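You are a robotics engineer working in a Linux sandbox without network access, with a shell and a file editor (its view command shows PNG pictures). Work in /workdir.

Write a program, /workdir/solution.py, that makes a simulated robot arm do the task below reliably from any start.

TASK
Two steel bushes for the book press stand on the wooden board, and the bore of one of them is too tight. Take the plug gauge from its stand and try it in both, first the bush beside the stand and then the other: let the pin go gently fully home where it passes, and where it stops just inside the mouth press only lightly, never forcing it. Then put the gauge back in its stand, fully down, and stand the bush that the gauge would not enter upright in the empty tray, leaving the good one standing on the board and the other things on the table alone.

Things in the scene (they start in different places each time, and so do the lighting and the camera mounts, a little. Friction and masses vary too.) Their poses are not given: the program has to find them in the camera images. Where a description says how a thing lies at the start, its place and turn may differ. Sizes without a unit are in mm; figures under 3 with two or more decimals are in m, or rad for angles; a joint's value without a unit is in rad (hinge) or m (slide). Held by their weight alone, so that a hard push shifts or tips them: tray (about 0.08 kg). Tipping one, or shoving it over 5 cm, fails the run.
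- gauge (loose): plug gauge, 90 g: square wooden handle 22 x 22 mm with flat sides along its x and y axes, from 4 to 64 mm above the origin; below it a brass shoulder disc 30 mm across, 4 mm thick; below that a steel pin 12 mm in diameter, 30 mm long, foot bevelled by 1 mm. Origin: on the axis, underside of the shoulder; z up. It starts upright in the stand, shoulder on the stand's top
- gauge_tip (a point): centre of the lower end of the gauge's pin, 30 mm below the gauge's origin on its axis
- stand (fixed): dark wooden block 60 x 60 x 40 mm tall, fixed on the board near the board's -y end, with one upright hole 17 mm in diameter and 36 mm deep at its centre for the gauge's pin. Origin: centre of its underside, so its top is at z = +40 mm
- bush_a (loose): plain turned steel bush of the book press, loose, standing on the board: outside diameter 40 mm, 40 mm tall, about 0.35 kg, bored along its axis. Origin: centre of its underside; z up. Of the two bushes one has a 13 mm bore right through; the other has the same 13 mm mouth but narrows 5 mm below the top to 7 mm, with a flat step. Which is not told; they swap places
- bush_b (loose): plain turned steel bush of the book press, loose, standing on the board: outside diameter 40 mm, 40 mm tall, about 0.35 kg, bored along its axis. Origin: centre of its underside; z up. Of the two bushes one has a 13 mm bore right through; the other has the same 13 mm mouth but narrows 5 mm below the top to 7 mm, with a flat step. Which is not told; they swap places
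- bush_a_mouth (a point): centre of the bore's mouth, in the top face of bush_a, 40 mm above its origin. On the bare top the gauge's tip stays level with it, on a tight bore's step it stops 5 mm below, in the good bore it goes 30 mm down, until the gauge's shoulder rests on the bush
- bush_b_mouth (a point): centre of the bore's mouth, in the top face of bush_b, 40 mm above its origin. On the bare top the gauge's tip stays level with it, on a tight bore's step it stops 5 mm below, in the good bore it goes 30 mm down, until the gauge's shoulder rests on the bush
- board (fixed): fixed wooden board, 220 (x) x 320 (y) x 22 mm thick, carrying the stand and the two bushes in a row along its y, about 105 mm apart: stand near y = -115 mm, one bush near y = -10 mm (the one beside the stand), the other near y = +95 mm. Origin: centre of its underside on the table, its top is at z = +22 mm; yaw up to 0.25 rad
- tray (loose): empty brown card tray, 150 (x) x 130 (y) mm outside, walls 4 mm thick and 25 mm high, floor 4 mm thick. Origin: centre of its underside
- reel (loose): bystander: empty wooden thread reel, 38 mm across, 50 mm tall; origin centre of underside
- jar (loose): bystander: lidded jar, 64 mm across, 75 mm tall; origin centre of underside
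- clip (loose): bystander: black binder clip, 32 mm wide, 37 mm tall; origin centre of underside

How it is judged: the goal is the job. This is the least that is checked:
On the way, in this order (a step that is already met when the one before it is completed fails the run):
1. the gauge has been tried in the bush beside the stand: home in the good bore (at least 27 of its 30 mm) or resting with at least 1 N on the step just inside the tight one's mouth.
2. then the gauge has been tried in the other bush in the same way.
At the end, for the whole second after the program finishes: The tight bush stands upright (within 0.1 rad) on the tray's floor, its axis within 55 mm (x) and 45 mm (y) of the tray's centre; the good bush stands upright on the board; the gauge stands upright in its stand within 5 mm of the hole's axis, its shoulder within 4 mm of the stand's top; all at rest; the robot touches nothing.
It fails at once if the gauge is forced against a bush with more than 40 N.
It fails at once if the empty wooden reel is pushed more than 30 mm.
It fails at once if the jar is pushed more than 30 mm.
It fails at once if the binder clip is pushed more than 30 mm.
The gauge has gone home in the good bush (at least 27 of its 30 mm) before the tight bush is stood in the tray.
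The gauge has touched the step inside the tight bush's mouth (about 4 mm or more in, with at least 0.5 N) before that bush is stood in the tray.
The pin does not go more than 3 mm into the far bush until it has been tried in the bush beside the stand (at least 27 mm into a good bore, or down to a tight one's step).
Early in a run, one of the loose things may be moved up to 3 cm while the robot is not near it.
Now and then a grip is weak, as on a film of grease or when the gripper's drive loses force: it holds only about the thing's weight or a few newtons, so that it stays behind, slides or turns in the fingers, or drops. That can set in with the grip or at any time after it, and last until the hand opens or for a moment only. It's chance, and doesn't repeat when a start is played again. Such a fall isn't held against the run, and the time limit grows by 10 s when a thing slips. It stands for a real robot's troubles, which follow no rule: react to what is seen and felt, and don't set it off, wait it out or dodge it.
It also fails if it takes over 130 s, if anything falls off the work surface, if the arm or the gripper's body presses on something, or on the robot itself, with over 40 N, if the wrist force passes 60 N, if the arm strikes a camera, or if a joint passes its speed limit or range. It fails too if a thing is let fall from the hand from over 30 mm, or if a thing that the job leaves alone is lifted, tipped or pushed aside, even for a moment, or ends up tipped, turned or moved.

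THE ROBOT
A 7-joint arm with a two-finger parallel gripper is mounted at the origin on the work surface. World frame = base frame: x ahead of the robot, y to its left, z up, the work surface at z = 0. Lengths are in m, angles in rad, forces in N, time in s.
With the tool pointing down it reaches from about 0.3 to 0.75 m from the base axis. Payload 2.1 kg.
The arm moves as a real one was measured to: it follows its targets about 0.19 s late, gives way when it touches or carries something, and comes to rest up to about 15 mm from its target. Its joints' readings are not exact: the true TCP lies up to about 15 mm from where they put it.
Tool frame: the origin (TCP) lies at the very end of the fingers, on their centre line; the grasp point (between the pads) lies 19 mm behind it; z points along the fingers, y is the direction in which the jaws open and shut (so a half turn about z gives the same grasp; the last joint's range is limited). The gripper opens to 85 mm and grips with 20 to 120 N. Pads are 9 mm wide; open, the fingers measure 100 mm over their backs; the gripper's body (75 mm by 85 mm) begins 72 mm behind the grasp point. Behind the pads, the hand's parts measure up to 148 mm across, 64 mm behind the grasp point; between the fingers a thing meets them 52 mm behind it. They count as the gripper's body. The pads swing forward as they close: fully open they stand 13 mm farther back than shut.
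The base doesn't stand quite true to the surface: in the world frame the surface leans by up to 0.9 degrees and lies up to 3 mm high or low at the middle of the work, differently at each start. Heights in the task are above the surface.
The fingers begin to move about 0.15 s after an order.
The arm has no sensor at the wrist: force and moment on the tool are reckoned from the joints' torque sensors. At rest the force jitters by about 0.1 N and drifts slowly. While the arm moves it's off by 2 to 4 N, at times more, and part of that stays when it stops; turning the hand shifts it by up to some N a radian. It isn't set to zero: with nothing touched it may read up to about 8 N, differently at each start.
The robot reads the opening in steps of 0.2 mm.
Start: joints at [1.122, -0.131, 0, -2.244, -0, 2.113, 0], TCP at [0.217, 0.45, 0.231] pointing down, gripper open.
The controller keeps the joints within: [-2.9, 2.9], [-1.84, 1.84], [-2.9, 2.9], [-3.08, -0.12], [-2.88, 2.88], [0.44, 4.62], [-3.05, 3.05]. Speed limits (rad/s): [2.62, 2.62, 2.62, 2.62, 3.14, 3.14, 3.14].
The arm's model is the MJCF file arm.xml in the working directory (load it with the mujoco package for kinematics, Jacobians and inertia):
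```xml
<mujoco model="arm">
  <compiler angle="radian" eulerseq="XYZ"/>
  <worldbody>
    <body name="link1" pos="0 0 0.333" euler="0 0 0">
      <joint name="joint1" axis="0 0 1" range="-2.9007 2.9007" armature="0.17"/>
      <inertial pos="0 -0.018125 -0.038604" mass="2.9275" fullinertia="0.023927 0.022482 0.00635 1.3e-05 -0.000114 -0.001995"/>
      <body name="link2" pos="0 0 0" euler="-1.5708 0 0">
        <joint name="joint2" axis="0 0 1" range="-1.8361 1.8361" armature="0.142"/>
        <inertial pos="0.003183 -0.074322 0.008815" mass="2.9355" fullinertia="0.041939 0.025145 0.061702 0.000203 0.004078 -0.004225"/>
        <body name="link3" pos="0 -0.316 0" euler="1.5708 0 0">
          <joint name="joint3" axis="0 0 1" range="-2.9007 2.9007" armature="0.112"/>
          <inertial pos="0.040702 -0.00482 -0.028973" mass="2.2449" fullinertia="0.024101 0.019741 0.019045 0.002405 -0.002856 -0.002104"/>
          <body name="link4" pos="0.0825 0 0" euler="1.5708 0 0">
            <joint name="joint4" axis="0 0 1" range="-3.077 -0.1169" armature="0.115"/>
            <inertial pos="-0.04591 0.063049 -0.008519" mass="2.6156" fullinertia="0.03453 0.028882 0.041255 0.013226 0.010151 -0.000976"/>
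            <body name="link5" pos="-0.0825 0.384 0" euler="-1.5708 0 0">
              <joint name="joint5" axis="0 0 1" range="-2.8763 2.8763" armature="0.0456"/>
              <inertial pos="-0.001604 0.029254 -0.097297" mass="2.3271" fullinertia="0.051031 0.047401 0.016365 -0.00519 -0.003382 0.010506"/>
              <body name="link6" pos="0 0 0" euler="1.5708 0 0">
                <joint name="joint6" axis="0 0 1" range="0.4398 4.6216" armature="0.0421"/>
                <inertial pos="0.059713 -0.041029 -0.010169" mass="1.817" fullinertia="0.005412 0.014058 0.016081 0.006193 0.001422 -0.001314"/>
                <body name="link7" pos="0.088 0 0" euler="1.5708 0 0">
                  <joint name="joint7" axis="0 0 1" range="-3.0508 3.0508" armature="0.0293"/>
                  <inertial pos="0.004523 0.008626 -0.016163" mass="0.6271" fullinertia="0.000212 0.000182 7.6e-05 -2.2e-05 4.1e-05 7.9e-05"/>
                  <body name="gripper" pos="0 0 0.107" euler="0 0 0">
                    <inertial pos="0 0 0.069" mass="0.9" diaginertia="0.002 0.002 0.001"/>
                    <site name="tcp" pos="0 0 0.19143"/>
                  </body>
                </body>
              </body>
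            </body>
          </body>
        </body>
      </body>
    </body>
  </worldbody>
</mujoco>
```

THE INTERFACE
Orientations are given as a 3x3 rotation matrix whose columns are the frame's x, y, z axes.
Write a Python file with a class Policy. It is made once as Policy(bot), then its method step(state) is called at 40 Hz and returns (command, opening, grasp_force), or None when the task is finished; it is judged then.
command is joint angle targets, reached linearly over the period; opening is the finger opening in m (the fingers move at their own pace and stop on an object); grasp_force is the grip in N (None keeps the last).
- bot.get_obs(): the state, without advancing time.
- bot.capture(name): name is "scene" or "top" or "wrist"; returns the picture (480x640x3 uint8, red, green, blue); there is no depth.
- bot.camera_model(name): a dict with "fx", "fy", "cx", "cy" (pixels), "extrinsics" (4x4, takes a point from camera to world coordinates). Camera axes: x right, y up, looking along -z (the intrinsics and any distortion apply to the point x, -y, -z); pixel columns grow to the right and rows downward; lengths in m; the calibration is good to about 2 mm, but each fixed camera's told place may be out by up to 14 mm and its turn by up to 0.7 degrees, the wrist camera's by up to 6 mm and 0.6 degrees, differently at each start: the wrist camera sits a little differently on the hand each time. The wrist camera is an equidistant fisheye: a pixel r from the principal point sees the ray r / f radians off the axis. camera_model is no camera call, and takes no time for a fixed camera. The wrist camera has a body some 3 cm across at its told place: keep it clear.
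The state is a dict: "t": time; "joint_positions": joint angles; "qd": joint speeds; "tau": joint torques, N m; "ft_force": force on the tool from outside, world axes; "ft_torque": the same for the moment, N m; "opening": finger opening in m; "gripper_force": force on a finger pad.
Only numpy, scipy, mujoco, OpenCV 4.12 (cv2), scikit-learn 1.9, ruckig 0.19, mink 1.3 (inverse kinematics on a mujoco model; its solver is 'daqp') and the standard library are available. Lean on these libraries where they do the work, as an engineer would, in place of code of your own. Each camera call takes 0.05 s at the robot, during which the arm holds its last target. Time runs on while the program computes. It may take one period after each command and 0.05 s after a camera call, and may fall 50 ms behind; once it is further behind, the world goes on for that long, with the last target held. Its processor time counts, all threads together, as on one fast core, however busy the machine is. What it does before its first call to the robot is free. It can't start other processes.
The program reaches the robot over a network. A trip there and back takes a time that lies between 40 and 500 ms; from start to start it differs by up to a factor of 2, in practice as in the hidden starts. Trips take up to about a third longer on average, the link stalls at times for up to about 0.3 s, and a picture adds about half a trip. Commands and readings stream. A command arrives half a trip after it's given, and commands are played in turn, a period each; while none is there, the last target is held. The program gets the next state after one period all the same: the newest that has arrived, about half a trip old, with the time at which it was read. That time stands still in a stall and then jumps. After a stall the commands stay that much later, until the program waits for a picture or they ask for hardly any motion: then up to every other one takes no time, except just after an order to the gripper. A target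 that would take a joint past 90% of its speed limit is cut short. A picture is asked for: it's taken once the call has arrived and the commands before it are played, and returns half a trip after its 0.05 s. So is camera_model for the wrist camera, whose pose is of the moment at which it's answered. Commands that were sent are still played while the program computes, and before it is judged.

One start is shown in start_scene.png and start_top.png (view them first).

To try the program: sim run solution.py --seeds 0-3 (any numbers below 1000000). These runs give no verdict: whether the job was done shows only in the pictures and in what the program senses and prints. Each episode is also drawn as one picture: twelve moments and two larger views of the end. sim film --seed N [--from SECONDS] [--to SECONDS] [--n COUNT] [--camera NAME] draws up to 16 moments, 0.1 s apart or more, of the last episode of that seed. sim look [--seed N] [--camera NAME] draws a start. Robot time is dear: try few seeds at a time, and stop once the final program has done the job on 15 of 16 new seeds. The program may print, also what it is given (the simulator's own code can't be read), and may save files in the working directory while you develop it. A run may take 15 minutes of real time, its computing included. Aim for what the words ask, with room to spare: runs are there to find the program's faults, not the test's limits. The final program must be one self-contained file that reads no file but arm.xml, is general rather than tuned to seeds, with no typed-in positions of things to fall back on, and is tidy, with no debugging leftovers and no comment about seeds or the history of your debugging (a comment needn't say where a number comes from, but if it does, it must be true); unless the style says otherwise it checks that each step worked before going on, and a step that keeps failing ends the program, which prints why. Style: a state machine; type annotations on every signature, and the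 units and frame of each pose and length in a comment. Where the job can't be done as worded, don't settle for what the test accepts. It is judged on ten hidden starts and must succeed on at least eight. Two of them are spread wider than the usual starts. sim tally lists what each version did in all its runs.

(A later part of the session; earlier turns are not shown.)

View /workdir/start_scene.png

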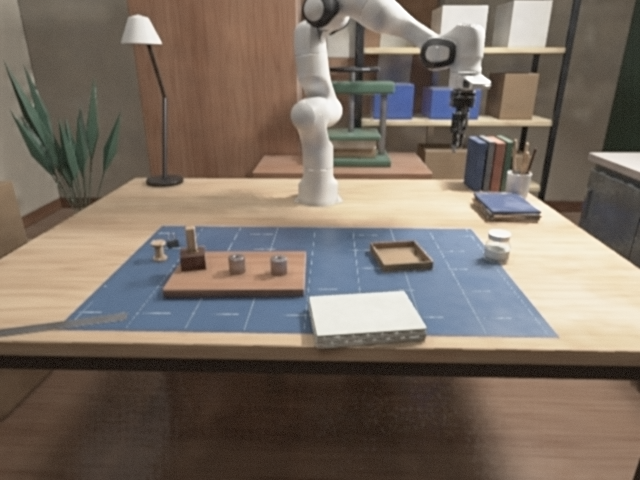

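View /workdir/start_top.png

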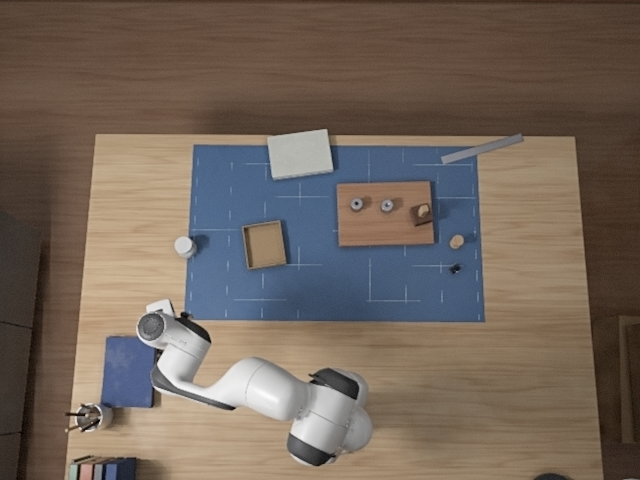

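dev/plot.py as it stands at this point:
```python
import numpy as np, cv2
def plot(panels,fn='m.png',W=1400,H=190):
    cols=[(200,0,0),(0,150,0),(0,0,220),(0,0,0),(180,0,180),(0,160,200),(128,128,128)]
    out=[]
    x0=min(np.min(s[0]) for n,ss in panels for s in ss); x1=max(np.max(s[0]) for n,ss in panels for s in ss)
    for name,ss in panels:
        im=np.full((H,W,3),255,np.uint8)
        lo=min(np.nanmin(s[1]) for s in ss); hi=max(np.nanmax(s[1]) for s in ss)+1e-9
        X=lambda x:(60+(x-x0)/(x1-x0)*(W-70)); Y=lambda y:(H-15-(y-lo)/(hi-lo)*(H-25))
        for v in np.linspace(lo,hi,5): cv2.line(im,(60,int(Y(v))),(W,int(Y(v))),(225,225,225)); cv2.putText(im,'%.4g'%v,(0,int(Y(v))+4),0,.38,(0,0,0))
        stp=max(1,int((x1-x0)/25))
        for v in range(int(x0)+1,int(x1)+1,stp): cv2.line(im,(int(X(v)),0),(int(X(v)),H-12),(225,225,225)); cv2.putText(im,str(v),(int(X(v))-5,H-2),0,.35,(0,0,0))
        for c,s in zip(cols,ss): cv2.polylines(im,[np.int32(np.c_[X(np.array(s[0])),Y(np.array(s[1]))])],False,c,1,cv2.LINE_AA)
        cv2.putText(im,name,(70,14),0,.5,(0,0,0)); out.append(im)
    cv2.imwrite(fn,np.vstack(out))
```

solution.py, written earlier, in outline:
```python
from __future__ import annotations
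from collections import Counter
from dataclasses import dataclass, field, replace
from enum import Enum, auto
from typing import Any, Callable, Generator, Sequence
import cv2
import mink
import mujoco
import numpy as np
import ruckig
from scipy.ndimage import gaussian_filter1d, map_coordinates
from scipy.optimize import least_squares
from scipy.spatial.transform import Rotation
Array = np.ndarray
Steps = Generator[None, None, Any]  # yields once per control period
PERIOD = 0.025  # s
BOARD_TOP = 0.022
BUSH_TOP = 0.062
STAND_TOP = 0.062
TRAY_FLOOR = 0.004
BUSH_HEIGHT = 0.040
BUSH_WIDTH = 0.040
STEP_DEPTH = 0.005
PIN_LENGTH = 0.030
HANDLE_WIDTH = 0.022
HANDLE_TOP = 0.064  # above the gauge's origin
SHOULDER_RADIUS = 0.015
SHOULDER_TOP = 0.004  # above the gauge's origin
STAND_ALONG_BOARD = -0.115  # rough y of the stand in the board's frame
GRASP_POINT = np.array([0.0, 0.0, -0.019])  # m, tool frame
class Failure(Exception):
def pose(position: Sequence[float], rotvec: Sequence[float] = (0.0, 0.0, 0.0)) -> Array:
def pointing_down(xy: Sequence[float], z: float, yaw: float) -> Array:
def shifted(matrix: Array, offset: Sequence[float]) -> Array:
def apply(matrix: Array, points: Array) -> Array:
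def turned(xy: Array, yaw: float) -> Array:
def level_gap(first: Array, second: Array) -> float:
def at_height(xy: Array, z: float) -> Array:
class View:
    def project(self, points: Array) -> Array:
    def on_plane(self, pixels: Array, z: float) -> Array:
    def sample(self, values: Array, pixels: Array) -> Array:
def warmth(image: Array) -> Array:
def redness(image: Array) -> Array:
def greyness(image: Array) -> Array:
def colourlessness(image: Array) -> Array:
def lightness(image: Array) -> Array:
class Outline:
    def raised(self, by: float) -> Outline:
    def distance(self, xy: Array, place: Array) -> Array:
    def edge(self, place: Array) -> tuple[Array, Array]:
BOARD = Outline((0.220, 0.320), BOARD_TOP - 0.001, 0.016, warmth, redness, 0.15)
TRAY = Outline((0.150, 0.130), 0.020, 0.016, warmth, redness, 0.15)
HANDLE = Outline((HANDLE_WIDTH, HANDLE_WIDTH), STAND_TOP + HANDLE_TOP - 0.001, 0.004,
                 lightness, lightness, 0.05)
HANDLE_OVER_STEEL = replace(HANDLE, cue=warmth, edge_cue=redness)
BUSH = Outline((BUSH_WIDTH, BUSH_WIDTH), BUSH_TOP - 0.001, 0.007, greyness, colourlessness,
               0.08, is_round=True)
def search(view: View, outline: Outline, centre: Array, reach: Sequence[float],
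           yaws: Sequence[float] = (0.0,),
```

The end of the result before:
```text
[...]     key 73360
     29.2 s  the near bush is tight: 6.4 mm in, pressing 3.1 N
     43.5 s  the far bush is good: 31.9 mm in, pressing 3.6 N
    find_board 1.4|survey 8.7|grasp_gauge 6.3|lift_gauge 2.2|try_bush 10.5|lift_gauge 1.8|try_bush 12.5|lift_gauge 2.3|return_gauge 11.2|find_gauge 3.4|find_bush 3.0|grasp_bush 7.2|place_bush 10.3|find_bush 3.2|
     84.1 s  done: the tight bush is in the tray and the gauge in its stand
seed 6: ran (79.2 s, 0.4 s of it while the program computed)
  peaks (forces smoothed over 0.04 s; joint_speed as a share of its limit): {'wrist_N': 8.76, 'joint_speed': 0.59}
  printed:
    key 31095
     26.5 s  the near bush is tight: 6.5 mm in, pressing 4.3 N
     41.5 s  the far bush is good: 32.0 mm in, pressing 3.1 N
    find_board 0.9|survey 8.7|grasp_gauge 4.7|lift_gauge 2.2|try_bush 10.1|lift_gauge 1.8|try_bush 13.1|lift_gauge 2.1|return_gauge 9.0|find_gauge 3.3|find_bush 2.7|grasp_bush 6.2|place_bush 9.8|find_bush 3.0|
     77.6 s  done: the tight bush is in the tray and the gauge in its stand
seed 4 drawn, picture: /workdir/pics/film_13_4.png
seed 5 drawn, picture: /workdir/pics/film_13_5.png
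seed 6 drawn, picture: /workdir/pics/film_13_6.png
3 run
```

```bash
cd /workdir; cat > dev/an.py <<'E'
import sys,pickle,time; sys.path.insert(0,'.');sys.path.insert(0,'dev')
from solution import *; from plot import plot
np.set_printoptions(precision=1,suppress=True,linewidth=200)
lens=dict(fx=430.845,fy=430.845,cx=314.609,cy=236.059);K=Kinematics();PP=[];rows=[]
for k in sys.argv[3:]:
    log,pics=pickle.load(open(f'data/run_{k}.pkl','rb'));K.calibration=Calibration(pics[-1]['cal']);print(k,pics[-1]['cal']*1e3);ims=[]
    for i,p in enumerate(pics):
        if .015<p['obs']['opening']<.025 and i+1<len(pics):
            h=pics[i+1]['held'] if not .015<pics[i-1]['obs']['opening']<.025 else h
            v=View(p['im'].astype(np.float32),lens,Calibration(p['cal']).mount(p['told']),True)
            print('%.1f'%p['obs']['t'],measure_slip(v,np.eye(4),h,np.zeros(2))*1e3,h[:3,3]*1e3,p['obs']['opening'],'%.0f'%p['obs']['gripper_force'])
            ims.append(cv2.resize(p['im'][210:410,290:410,::-1],None,fx=2,fy=2,interpolation=cv2.INTER_CUBIC))
    rows.append(np.hstack((ims+[ims[0]*0]*7)[:7]))
    L=[l for l in log if float(sys.argv[1])<l[0]['t']<float(sys.argv[2])];t=[l[0]['t'] for l in L]
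    PP+=[(k+' z',[(t,[min(K.tool(l[0]['joint_positions'])[2,3]*1e3,125) for l in L]),(t,[min(125,K.tool(l[2])[2,3]*1e3) for l in L])]),('F, open',[(t,[l[0]['ft_force'][2] for l in L]),(t,[l[0]['opening']*100 for l in L]),(t,[l[0]['gripper_force']/10 for l in L])])]
plot(PP);cv2.imwrite('m2.png',np.vstack(rows))
E
python dev/an.py 10 32 40946 73360 31095
```

View /workdir/m.png

View /workdir/m2.png

```text
40946 [ 1.9  1.9  0.7 11.4 -1.4  2.5 -8.3 -2.2  1.3  0.8  0.1  3.1 -3.4  1.5]
14.0 [-0.5  0. ] [-0.4  0.  18.4] 0.020412000000000003 68
16.2 [  1. -10.] [-0.4  0.  18.4] 0.020412000000000003 69
18.4 [1. 0.] [-0.4  0.  18.4] 0.020412000000000003 69
24.9 [1.5 0. ] [-0.4  0.  18.4] 0.020412000000000003 69
26.8 [1.5 0. ] [-0.4  0.  18.4] 0.020412000000000003 69
30.5 [  0.5 -20. ] [-0.4  0.  18.4] 0.020412000000000003 69
44.1 [-0.5  0. ] [-0.3  0.  18.5] 0.020412000000000003 68
46.1 [0. 0.] [-0.3  0.  18.5] 0.020412000000000003 68
48.4 [-0.5 10. ] [-0.3  0.  18.5] 0.020412000000000003 68
53.8 [-0.5  0. ] [-0.3  0.  18.5] 0.020412000000000003 68
57.0 [-0.5  0. ] [-0.3  0.  18.5] 0.020412000000000003 69
59.0 [-0.5  0. ] [-0.3  0.  18.5] 0.020412000000000003 69
61.3 [-0.5 10. ] [-0.3  0.  18.5] 0.020412000000000003 68
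66.8 [0. 0.] [-0.3  0.  18.5] 0.020412000000000003 69
68.5 [0. 0.] [-0.3  0.  18.5] 0.020412000000000003 69
72.2 [  0. -10.] [-0.3  0.  18.5] 0.020412000000000003 69
73360 [ 0.9  0.9 -1.3 10.6  0.9 -1.6  6.5 -6.   4.2  3.1 -0.   0.9 -0.9  0.3]
16.4 [ 0. 10.] [-0.4  0.  19.3] 0.020412000000000003 68
18.6 [0. 0.] [-0.4  0.  19.3] 0.021357 25
21.1 [-0.5 10. ] [-0.4  0.  19.3] 0.021357 25
29.2 [ -0.5 -10. ] [-0.4  0.  19.3] 0.021546000000000003 25
31.0 [ -0.5 -10. ] [-0.4  0.  19.3] 0.021546000000000003 24
33.4 [0. 0.] [-0.4  0.  19.3] 0.021546000000000003 24
40.2 [ -0.5 -10. ] [-0.4  0.  19.3] 0.021546000000000003 24
43.5 [ -0.5 -10. ] [-0.4  0.  19.3] 0.021546000000000003 25
45.8 [ -0.5 -10. ] [-0.4  0.  19.3] 0.021546000000000003 24
51.8 [ -0.5 -10. ] [-0.4  0.  19.3] 0.021546000000000003 24
31095 [ 1.1 -1.4 -3.4 13.3  1.1 10.3 -3.   0.  -0.3  2.7  0.3  2.6 -3.4 -0.9]
14.3 [-0.5  0. ] [-0.3  0.  18.7] 0.020412000000000003 68
16.5 [  0. -10.] [-0.3  0.  18.7] 0.020412000000000003 68
18.8 [-0.5  0. ] [-0.3  0.  18.7] 0.021357 28
26.5 [ -0.5 -20. ] [-0.3  0.  18.7] 0.021357 28
28.3 [ -0.5 -20. ] [-0.3  0.  18.7] 0.021357 27
30.6 [  0. -10.] [-0.3  0.  18.7] 0.021357 27
38.3 [ -0.5 -10. ] [-0.3  0.  18.7] 0.021357 27
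41.5 [ -0.5 -10. ] [-0.3  0.  18.7] 0.021357 28
43.6 [ -0.5 -20. ] [-0.3  0.  18.7] 0.021357 28
47.3 [  0. -20.] [-0.3  0.  18.7] 0.021357 28
```

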